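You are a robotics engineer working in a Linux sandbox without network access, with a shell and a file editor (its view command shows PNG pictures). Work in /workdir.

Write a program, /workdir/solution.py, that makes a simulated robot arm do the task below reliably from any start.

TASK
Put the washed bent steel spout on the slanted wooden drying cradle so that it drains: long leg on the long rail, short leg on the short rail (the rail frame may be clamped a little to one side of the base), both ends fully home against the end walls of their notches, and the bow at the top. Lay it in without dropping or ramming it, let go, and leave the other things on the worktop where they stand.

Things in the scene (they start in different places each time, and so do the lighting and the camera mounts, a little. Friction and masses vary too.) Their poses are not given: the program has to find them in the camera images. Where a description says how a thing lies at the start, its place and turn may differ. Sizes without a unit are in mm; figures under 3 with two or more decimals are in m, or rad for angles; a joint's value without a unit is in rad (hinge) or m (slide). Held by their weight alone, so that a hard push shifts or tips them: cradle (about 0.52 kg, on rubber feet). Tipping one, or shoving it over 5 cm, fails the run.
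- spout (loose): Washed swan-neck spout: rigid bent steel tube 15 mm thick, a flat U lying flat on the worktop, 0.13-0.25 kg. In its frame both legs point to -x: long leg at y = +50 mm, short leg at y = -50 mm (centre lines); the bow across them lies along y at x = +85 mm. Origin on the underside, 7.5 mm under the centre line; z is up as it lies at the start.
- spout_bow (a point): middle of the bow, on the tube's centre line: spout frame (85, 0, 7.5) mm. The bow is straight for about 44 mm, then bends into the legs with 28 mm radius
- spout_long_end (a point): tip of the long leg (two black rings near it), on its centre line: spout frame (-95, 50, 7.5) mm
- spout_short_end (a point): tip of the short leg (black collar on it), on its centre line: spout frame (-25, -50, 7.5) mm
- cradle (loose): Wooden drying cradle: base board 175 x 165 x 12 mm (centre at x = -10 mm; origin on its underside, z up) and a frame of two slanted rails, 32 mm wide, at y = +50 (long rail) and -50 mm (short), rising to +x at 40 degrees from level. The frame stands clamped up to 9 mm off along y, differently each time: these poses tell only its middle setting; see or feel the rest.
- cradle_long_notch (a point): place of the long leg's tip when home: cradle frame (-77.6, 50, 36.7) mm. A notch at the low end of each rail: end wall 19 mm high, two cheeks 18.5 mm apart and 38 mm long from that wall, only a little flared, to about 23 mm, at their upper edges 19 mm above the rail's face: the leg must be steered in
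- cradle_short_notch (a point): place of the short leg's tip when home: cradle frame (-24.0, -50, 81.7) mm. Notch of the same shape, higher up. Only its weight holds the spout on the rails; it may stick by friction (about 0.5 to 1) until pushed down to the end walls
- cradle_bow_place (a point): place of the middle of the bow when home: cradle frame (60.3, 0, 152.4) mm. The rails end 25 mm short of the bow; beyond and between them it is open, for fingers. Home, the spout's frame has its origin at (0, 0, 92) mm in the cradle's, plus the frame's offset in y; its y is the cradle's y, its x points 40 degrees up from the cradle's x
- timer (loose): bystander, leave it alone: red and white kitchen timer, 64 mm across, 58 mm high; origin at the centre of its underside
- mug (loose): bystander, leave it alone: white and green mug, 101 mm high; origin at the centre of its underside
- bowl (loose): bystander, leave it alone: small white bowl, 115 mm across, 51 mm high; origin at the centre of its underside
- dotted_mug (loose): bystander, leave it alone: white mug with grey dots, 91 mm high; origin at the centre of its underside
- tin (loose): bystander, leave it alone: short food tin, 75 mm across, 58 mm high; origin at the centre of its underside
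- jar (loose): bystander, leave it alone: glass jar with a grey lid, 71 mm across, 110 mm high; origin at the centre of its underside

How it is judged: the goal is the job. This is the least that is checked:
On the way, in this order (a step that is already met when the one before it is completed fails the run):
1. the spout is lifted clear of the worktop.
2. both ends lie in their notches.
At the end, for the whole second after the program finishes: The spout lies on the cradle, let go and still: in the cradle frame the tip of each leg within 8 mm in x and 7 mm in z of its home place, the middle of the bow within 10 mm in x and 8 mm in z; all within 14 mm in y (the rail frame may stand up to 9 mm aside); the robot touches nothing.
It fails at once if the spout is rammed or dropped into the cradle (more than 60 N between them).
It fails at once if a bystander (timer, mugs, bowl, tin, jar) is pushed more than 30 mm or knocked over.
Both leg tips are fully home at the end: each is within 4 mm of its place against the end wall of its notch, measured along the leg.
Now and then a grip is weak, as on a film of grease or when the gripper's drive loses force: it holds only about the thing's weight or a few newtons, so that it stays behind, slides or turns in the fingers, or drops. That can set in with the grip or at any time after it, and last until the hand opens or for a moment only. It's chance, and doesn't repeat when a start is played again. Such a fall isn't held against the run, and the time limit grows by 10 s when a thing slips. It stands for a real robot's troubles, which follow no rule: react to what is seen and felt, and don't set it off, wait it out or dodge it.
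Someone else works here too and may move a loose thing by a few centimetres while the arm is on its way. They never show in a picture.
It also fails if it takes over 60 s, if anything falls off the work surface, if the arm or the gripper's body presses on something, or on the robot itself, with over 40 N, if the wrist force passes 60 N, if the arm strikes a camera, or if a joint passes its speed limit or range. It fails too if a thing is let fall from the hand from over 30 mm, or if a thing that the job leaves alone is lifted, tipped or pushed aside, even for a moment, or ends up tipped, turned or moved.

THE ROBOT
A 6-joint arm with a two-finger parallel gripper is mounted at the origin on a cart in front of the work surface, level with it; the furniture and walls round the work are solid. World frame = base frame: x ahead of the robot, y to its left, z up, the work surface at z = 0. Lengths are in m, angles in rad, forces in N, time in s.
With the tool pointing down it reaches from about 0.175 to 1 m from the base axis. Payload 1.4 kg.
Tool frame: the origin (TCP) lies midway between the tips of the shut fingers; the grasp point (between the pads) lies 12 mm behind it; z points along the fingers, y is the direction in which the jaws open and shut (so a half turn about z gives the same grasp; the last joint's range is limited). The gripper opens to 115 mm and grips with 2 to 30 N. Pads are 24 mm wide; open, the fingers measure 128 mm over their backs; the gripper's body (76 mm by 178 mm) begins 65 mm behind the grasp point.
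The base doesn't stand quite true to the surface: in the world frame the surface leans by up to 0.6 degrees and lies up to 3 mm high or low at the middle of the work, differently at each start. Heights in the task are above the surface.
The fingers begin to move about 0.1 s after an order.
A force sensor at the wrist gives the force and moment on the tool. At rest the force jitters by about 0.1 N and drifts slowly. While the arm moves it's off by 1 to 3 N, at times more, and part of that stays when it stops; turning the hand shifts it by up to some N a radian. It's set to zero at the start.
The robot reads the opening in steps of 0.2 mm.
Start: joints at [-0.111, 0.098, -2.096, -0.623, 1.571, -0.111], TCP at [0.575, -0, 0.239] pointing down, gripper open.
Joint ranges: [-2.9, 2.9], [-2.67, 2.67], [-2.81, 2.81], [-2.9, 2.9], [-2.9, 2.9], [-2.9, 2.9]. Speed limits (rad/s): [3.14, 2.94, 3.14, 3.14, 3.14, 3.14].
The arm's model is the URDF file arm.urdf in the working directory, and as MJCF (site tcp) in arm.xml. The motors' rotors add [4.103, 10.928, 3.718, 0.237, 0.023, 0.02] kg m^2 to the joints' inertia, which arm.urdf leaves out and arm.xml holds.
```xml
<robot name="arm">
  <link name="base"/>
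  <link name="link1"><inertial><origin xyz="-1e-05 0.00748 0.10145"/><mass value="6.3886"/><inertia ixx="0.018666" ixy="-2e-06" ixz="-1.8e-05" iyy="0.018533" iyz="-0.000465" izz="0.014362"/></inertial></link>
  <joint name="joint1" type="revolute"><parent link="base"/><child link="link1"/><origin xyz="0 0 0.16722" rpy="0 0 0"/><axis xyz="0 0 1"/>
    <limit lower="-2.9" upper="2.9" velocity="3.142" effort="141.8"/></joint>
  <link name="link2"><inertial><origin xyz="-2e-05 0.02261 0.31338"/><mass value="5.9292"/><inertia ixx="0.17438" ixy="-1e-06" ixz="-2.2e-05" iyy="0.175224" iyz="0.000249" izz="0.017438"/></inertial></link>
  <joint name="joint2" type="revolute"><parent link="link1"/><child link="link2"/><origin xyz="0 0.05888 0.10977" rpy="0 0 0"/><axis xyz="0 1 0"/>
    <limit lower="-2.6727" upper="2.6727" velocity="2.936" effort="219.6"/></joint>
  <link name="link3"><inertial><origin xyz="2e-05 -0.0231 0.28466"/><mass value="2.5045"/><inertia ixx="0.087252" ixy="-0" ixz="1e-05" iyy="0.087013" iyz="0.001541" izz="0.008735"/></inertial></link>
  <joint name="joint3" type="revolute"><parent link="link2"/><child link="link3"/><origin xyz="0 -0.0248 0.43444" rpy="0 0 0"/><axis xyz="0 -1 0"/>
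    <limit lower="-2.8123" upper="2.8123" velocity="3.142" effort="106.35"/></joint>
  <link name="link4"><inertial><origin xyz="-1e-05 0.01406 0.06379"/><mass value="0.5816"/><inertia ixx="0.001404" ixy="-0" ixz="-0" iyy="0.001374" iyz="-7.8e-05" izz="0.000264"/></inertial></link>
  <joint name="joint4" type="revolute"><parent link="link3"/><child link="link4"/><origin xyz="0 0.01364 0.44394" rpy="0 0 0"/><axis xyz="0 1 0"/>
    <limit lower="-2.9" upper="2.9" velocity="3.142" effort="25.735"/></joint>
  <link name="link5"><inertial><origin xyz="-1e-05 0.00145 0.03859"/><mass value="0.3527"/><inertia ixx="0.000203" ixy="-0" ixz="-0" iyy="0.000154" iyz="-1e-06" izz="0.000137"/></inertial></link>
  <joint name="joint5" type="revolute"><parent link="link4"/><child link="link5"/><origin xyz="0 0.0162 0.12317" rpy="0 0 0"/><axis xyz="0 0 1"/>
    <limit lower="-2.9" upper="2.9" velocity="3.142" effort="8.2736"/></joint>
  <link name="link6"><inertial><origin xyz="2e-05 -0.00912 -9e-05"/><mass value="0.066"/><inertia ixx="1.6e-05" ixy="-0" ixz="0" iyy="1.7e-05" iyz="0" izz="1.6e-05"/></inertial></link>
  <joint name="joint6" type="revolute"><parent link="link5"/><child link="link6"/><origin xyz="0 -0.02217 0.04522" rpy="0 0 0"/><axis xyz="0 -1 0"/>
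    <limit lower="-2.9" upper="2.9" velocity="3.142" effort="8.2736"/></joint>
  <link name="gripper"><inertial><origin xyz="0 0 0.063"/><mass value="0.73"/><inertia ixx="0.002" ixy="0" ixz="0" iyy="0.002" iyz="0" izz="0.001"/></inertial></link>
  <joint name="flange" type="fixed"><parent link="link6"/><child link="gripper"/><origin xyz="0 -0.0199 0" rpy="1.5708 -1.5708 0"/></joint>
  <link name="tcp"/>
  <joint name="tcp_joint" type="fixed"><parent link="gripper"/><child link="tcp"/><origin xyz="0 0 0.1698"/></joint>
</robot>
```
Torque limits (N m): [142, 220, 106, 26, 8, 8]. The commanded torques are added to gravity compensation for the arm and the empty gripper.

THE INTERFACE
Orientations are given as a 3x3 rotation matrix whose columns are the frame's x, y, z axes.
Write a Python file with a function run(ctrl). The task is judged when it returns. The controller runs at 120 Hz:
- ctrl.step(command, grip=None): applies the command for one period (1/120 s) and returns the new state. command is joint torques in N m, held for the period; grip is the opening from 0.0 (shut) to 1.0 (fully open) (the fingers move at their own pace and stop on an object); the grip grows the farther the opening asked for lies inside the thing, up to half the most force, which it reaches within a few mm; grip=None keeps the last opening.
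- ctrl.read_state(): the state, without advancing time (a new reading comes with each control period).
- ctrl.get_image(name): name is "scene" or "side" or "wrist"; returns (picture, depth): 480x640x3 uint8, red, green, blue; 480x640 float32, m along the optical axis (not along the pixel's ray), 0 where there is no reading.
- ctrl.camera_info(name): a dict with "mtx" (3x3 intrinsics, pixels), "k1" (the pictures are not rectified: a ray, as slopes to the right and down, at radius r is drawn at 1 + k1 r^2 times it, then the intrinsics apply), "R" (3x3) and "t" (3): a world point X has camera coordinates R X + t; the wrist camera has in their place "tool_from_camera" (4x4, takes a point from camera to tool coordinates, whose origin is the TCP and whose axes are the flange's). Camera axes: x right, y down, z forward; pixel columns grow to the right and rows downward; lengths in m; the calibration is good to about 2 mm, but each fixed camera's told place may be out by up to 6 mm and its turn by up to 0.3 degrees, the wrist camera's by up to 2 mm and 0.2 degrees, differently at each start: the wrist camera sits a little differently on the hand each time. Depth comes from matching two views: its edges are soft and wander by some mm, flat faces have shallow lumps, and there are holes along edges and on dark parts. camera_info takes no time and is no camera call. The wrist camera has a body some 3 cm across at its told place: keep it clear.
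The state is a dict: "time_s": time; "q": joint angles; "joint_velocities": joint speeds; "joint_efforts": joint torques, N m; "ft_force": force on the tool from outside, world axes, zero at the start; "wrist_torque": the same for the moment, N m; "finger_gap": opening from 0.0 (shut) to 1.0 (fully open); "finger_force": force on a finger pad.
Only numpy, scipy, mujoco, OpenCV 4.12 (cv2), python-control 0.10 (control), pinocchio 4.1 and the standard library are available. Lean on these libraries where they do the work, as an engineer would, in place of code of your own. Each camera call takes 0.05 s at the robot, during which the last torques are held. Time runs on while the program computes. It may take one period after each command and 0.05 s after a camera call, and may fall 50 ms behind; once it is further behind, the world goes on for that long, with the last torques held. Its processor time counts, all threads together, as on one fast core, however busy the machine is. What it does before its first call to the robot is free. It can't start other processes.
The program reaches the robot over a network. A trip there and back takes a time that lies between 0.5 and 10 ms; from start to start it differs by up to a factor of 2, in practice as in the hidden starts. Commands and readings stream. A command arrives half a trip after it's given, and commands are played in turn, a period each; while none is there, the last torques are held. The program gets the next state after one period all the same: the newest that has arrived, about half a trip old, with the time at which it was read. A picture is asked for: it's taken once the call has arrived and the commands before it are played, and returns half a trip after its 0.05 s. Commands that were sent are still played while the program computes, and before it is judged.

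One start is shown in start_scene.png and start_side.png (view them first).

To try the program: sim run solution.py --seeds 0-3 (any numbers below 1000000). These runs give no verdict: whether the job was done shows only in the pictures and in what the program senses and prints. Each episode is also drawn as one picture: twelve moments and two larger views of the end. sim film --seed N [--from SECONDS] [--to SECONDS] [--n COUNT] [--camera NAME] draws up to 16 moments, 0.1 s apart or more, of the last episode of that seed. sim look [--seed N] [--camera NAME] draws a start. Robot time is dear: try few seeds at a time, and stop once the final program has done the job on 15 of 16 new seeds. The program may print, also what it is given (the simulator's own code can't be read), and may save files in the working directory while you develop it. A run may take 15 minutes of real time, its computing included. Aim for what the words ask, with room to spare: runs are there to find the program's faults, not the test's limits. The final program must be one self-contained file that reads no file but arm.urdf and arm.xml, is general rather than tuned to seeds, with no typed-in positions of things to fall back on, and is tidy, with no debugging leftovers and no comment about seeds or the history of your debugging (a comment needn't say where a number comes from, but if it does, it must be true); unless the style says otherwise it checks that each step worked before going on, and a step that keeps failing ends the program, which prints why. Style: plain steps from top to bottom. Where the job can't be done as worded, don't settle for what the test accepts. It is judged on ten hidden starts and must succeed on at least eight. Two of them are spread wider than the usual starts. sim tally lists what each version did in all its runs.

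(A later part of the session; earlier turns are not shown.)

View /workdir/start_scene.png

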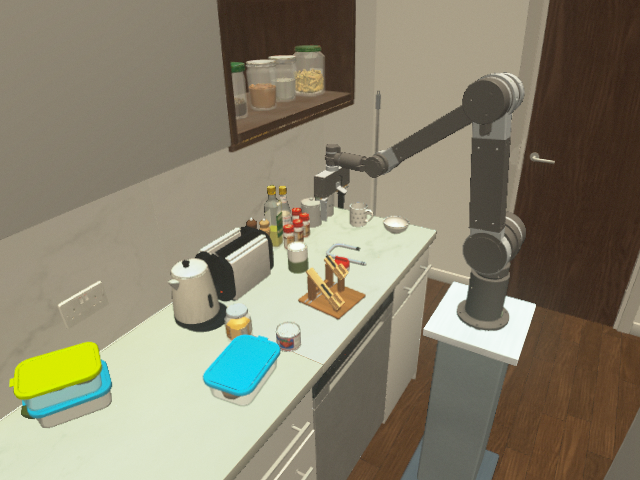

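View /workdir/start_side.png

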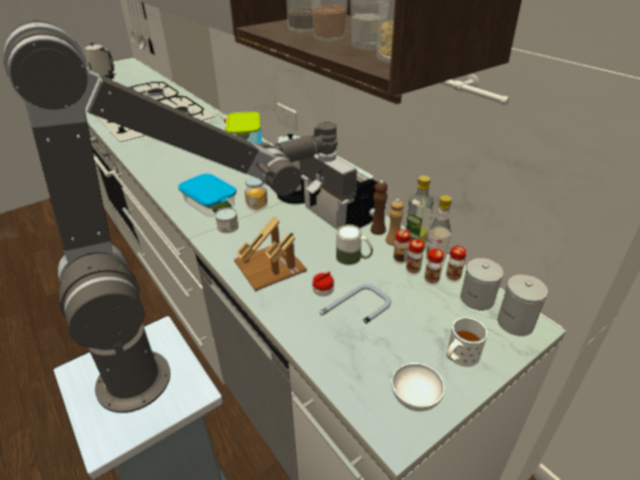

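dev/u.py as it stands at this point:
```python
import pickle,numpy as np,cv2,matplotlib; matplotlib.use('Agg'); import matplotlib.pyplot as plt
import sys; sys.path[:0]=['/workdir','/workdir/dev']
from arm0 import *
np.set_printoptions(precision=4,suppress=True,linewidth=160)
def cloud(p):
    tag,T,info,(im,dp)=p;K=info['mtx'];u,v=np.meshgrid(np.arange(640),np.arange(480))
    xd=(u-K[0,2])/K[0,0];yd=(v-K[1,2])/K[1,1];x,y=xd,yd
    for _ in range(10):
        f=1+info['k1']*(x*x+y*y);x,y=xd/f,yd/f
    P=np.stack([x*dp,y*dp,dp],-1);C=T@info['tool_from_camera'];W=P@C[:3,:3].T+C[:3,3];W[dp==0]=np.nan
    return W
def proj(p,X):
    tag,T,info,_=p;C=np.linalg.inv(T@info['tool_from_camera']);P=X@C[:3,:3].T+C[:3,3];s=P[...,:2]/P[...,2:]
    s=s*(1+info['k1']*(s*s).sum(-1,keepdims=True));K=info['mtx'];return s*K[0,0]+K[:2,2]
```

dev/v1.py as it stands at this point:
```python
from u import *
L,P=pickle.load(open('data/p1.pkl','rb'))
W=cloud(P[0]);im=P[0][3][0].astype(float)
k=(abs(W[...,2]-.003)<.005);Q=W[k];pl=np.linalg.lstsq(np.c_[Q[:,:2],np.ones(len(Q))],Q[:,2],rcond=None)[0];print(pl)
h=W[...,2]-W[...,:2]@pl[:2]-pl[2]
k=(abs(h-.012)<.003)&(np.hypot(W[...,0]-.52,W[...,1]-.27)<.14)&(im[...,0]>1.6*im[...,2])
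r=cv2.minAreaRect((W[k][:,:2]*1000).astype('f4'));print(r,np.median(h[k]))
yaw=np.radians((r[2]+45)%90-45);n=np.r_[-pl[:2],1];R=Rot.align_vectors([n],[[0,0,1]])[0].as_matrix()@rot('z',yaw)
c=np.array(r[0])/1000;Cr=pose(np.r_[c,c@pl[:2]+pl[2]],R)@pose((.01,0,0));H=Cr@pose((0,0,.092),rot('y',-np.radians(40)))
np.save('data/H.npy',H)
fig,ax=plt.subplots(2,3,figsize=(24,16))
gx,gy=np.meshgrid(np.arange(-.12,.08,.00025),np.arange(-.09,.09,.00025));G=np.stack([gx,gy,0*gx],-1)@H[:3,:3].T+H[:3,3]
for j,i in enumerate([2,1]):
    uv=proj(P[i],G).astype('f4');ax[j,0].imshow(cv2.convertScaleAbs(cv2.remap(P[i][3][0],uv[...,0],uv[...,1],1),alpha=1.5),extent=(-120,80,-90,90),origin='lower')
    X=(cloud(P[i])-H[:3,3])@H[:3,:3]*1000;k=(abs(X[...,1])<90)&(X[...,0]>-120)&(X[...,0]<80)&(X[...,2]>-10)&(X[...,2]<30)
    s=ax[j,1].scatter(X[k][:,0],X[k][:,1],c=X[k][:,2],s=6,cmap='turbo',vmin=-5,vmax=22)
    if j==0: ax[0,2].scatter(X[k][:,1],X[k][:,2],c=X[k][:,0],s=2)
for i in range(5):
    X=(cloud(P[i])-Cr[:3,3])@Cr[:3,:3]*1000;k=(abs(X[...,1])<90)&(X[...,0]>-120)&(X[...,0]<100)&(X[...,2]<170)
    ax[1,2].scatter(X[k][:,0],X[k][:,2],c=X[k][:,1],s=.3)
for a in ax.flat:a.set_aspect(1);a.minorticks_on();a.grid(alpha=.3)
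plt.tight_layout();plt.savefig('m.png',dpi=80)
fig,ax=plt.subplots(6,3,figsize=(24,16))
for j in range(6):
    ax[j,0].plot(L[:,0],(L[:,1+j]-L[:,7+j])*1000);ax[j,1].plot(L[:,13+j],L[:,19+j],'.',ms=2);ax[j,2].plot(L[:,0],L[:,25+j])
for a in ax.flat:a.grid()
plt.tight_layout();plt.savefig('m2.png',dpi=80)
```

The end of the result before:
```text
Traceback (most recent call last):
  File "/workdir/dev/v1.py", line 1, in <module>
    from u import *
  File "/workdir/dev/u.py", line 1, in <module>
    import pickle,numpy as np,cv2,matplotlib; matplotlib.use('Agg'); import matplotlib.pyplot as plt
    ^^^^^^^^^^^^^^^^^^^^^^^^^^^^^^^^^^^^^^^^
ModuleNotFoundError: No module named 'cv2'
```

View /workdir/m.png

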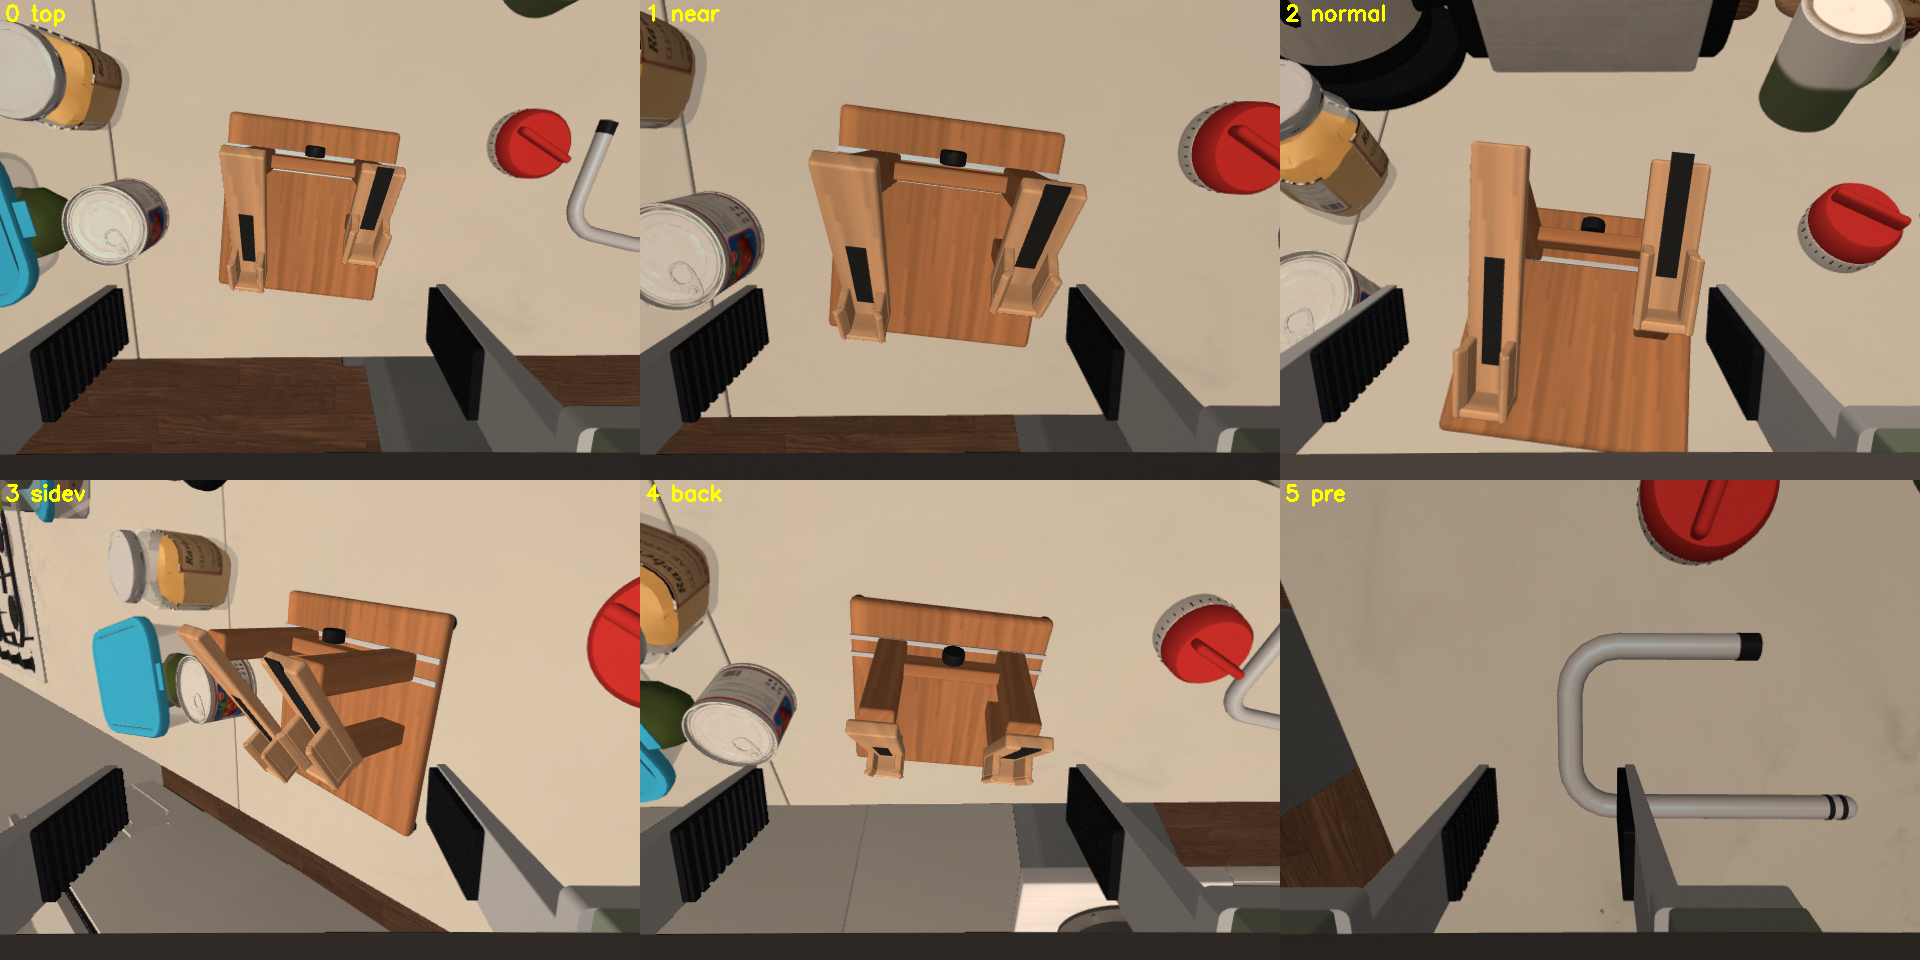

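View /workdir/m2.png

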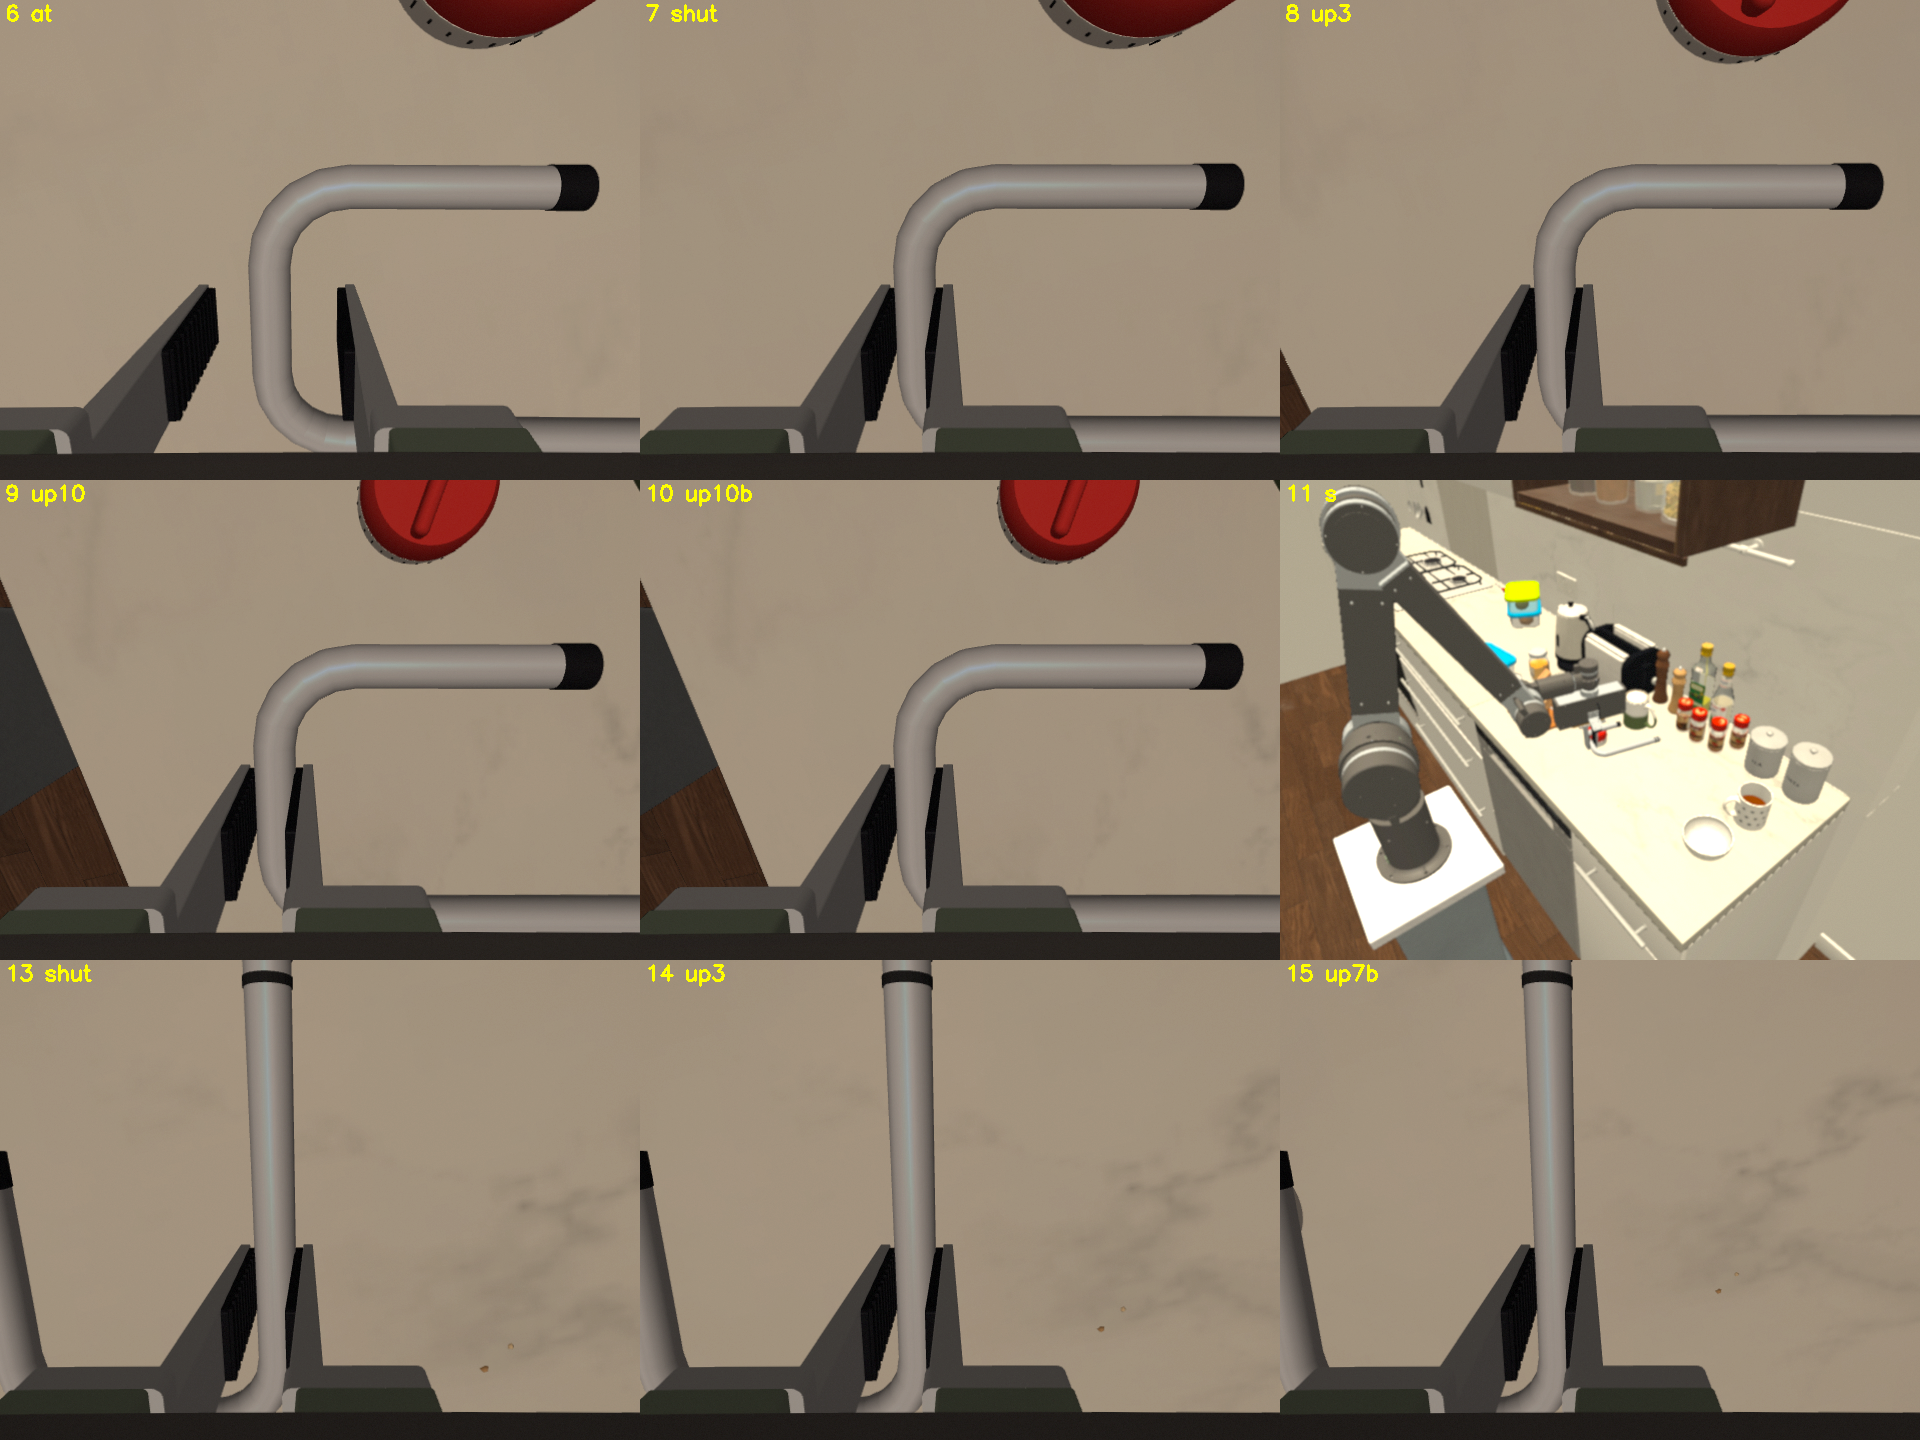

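```bash
cd /workdir; rm m.png m2.png; python3 dev/v1.py
```

View /workdir/m.png

View /workdir/m2.png

```text
[-0.      0.0085  0.001 ]
((514.3931274414062, 297.0791931152344), (220.7639923095703, 174.0536651611328), 82.52333068847656) 0.012294498681551828
```

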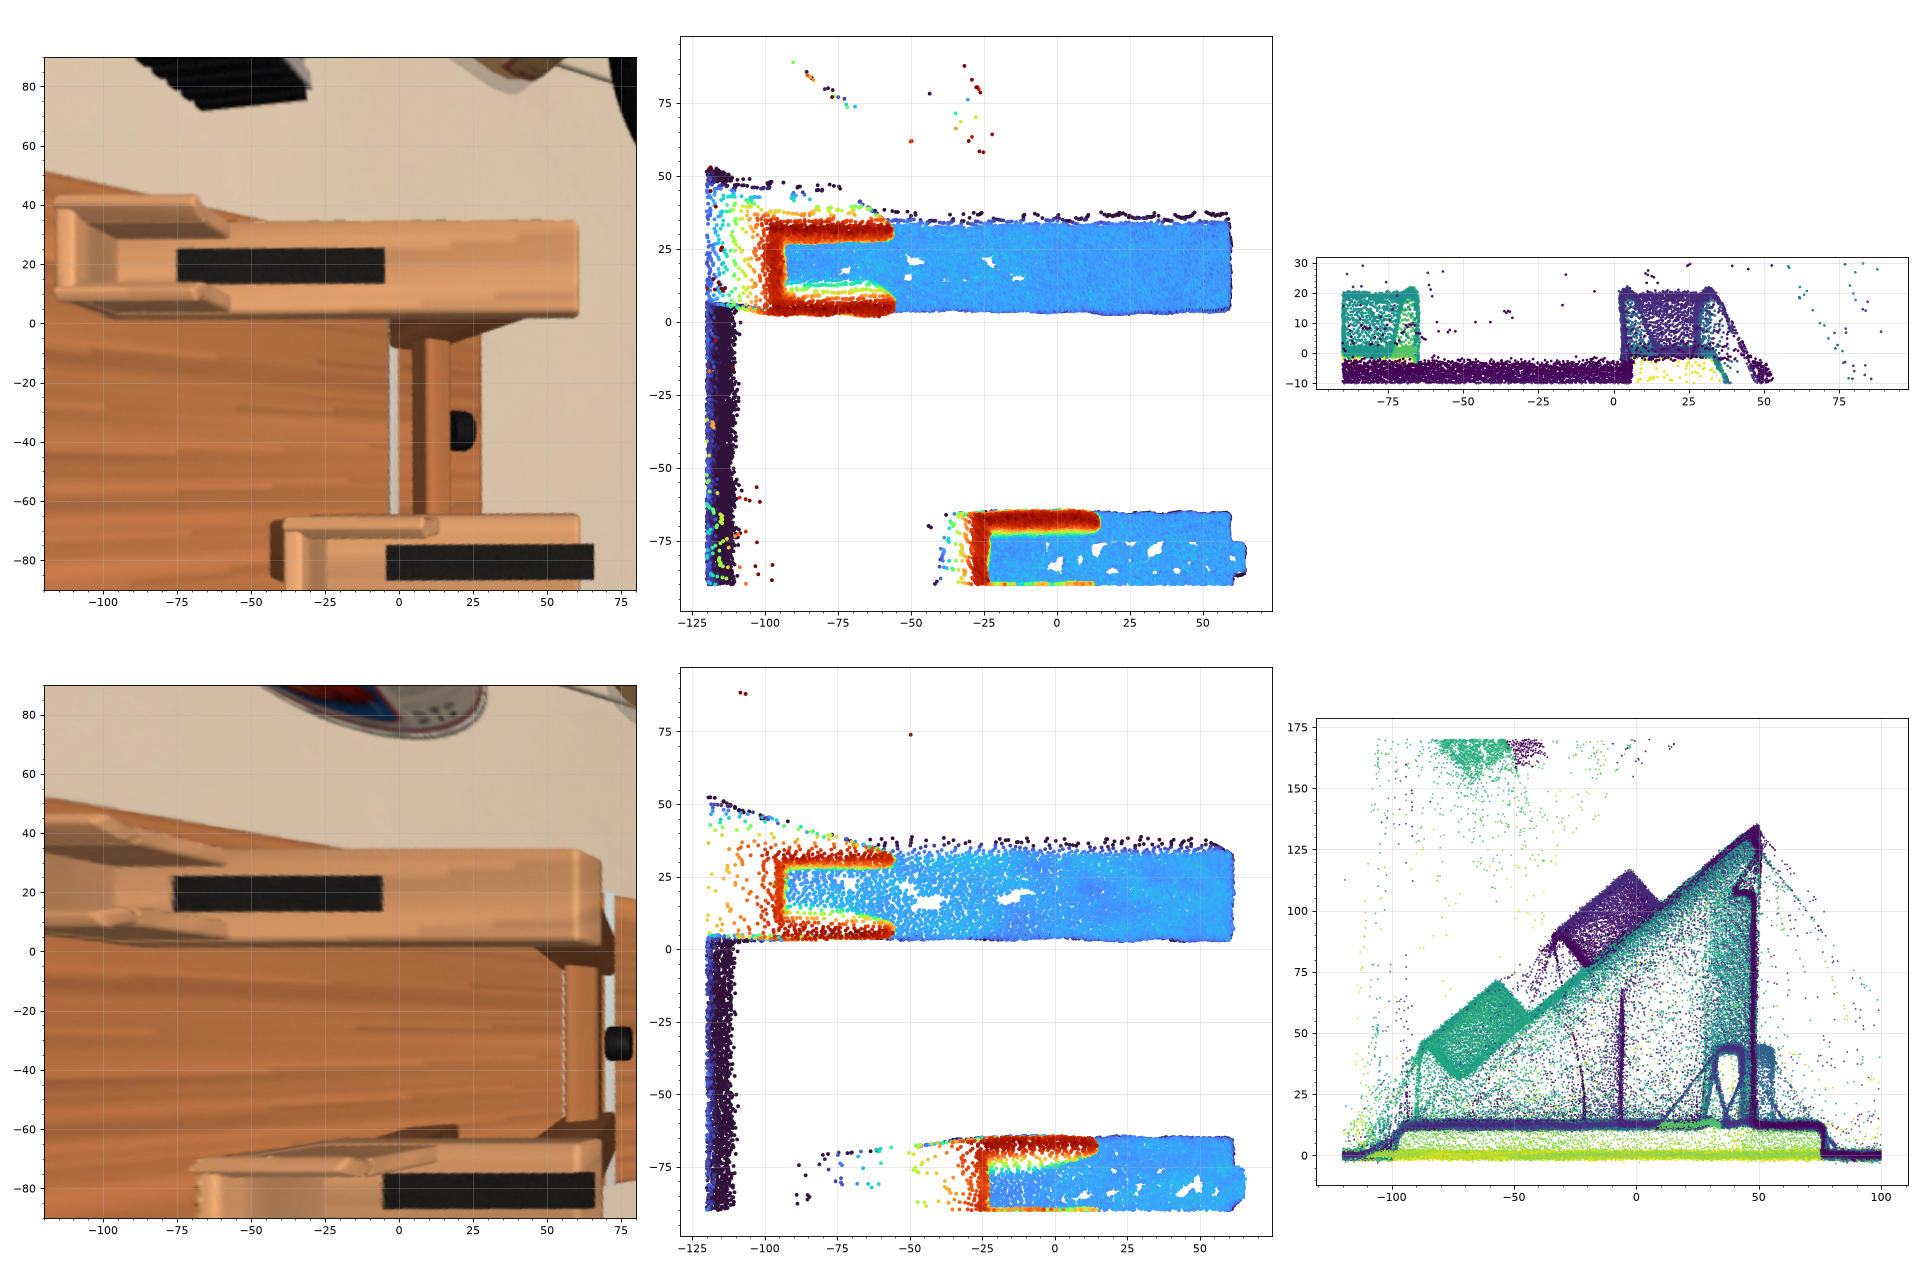

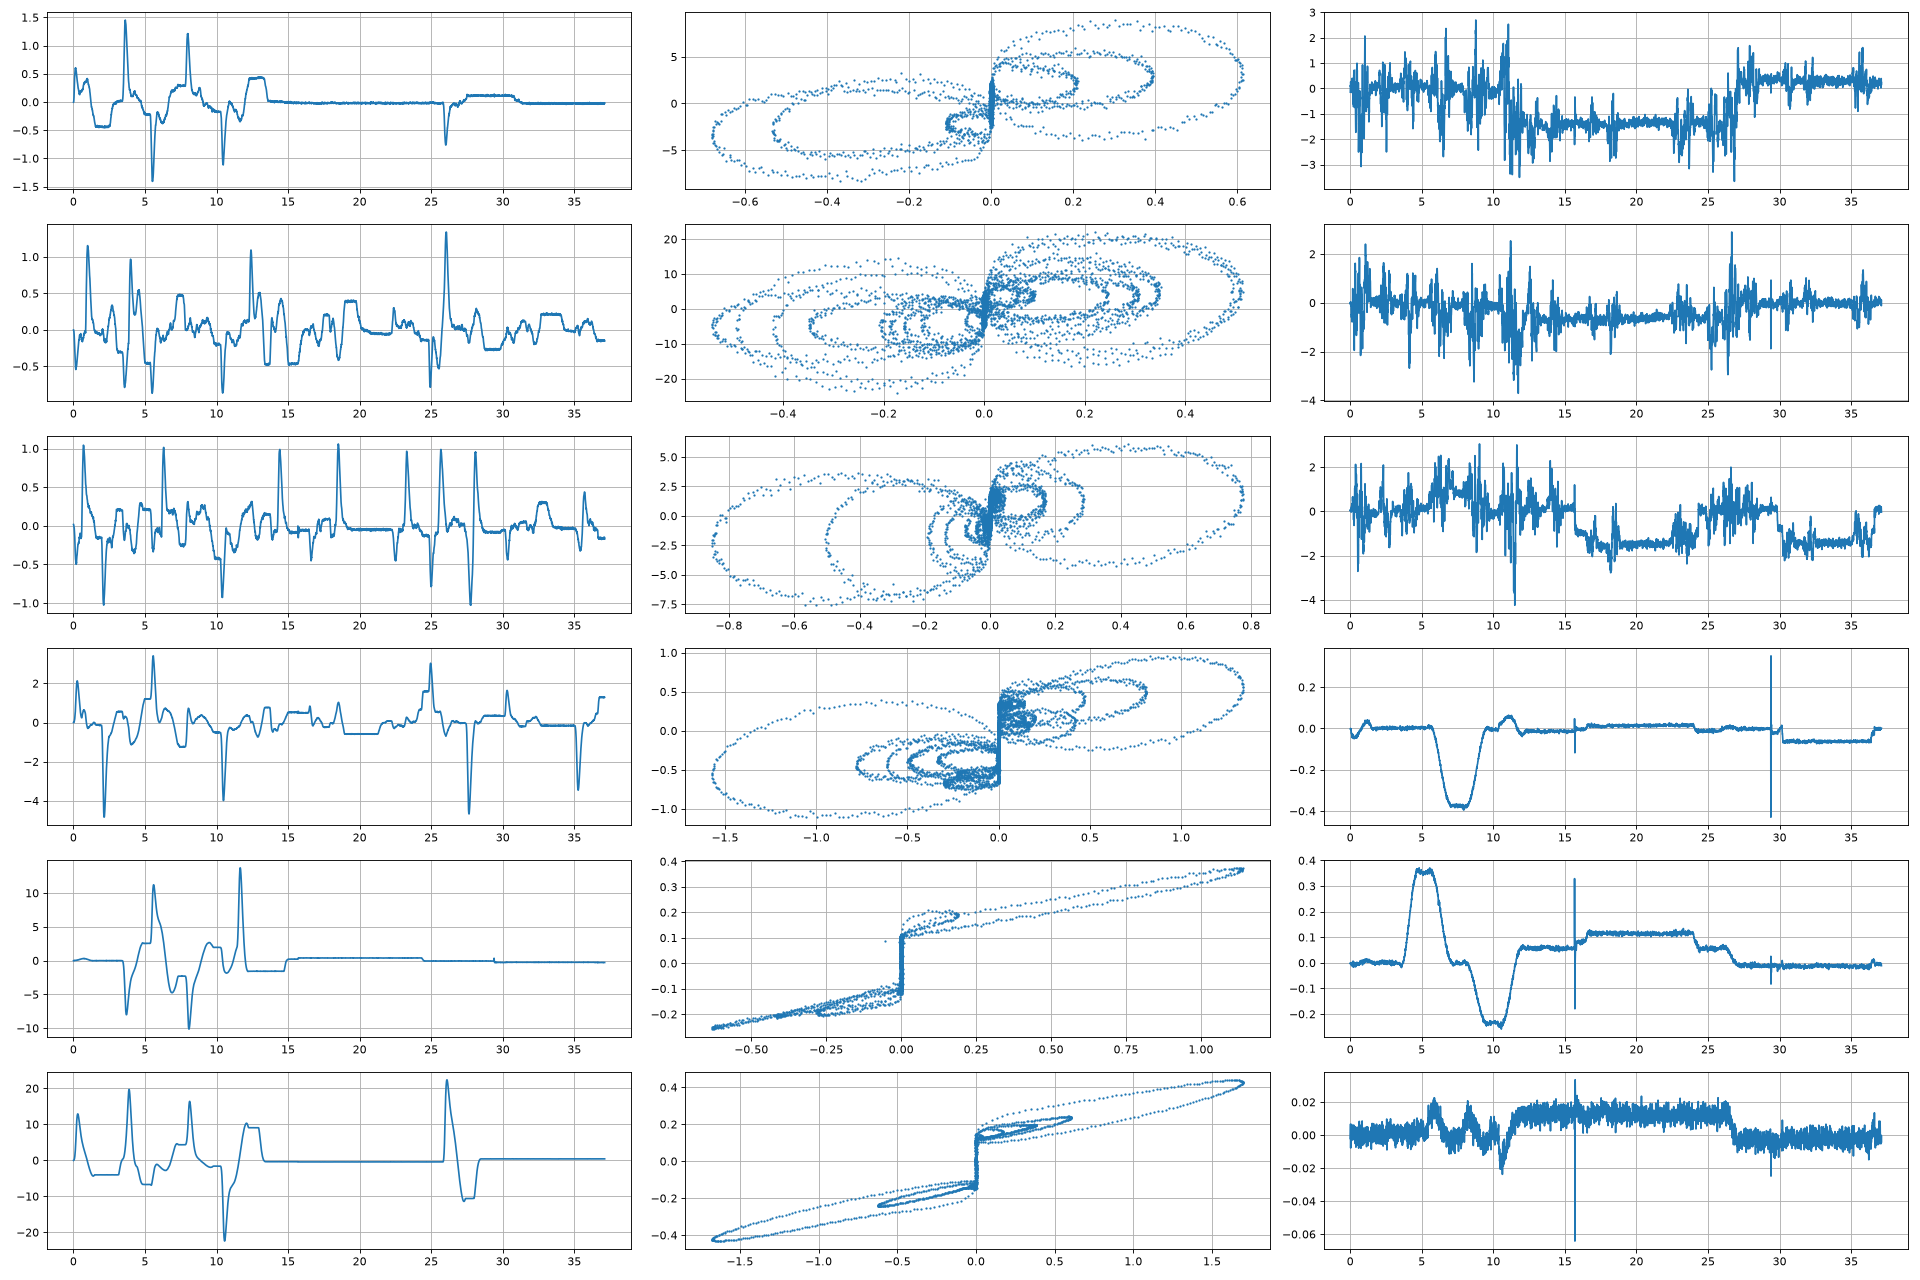

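```bash
cd /workdir; cat > dev/v2.py <<'E'
from u import *
from scipy.ndimage import gaussian_filter1d as gf
L,P=pickle.load(open('data/p1.pkl','rb'))
m=mujoco.MjModel.from_xml_path('arm.xml');d=mujoco.MjData(m);m.opt.gravity[:]=0
q=L[:,7:13];v=gf(L[:,13:19],2,axis=0);a=np.gradient(v,DT,axis=0);u=gf(L[:,19:25],2,axis=0);tau=[];Rs=[];ps=[]
for i in range(len(L)):
    d.qpos[:]=q[i];d.qvel[:]=v[i];d.qacc[:]=a[i];mujoco.mj_inverse(m,d);tau.append(d.qfrc_inverse.copy());Rs.append(d.site_xmat[0].reshape(3,3).copy());ps.append(d.site_xpos[0]-.1*Rs[-1][:,2])
r=u-np.array(tau);Rs=np.array(Rs);ps=np.array(ps)
for j in range(6):
    k=(abs(v[:,j])>.03)&(L[:,32]<1);A=np.c_[np.sign(v[k,j]),v[k,j],np.ones(k.sum())];c=np.linalg.lstsq(A,r[k,j],rcond=None)[0];print(j,c,np.std(A@c-r[k,j]))
acc=gf(ps,3,axis=0,order=0);acc=np.gradient(np.gradient(acc,DT,axis=0),DT,axis=0)
Mt=np.einsum('nij,ni->nj',Rs,L[:,28:31]);g=Rs[:,2,:];at=np.einsum('nij,ni->nj',Rs,acc)
fig,ax=plt.subplots(4,1,figsize=(20,12))
for j in range(3):
    k=L[:,32]<1;A=np.c_[g[:,:2],at[:,:2],np.ones(len(g))];c=np.linalg.lstsq(A[k],Mt[k,j],rcond=None)[0];print(c);ax[j].plot(L[:,0],Mt[:,j]-A@c);ax[j].set_ylim(-.15,.15);ax[j].grid()
sp=np.linalg.norm(np.gradient(gf(ps,2,axis=0),DT,axis=0),axis=1);ax[3].plot(sp,L[:,25]-gf(L[:,25],40),'.',ms=2);ax[3].set_xscale('log');ax[3].grid()
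plt.tight_layout();plt.savefig('m.png',dpi=80)
E
python3 dev/v2.py
```

View /workdir/m.png

```text
0 [1.8717 2.2031 0.0045] 0.09690617116479017
1 [3.3826 3.8772 0.0156] 0.2709642659235789
2 [ 1.1575  1.0671 -0.0039] 0.09610203032957922
3 [ 0.3257  0.1567 -0.0001] 0.00803369072381304
4 [ 0.1063  0.2384 -0.0004] 0.0020947591652994164
5 [0.1284 0.1761 0.0001] 0.0012848274153297132
[-0.0085  0.5535  0.0349  0.0435  0.0195]
[-0.5338 -0.0141 -0.0761  0.004  -0.0091]
[ 0.003  -0.0052 -0.0111  0.0036 -0.0046]
```

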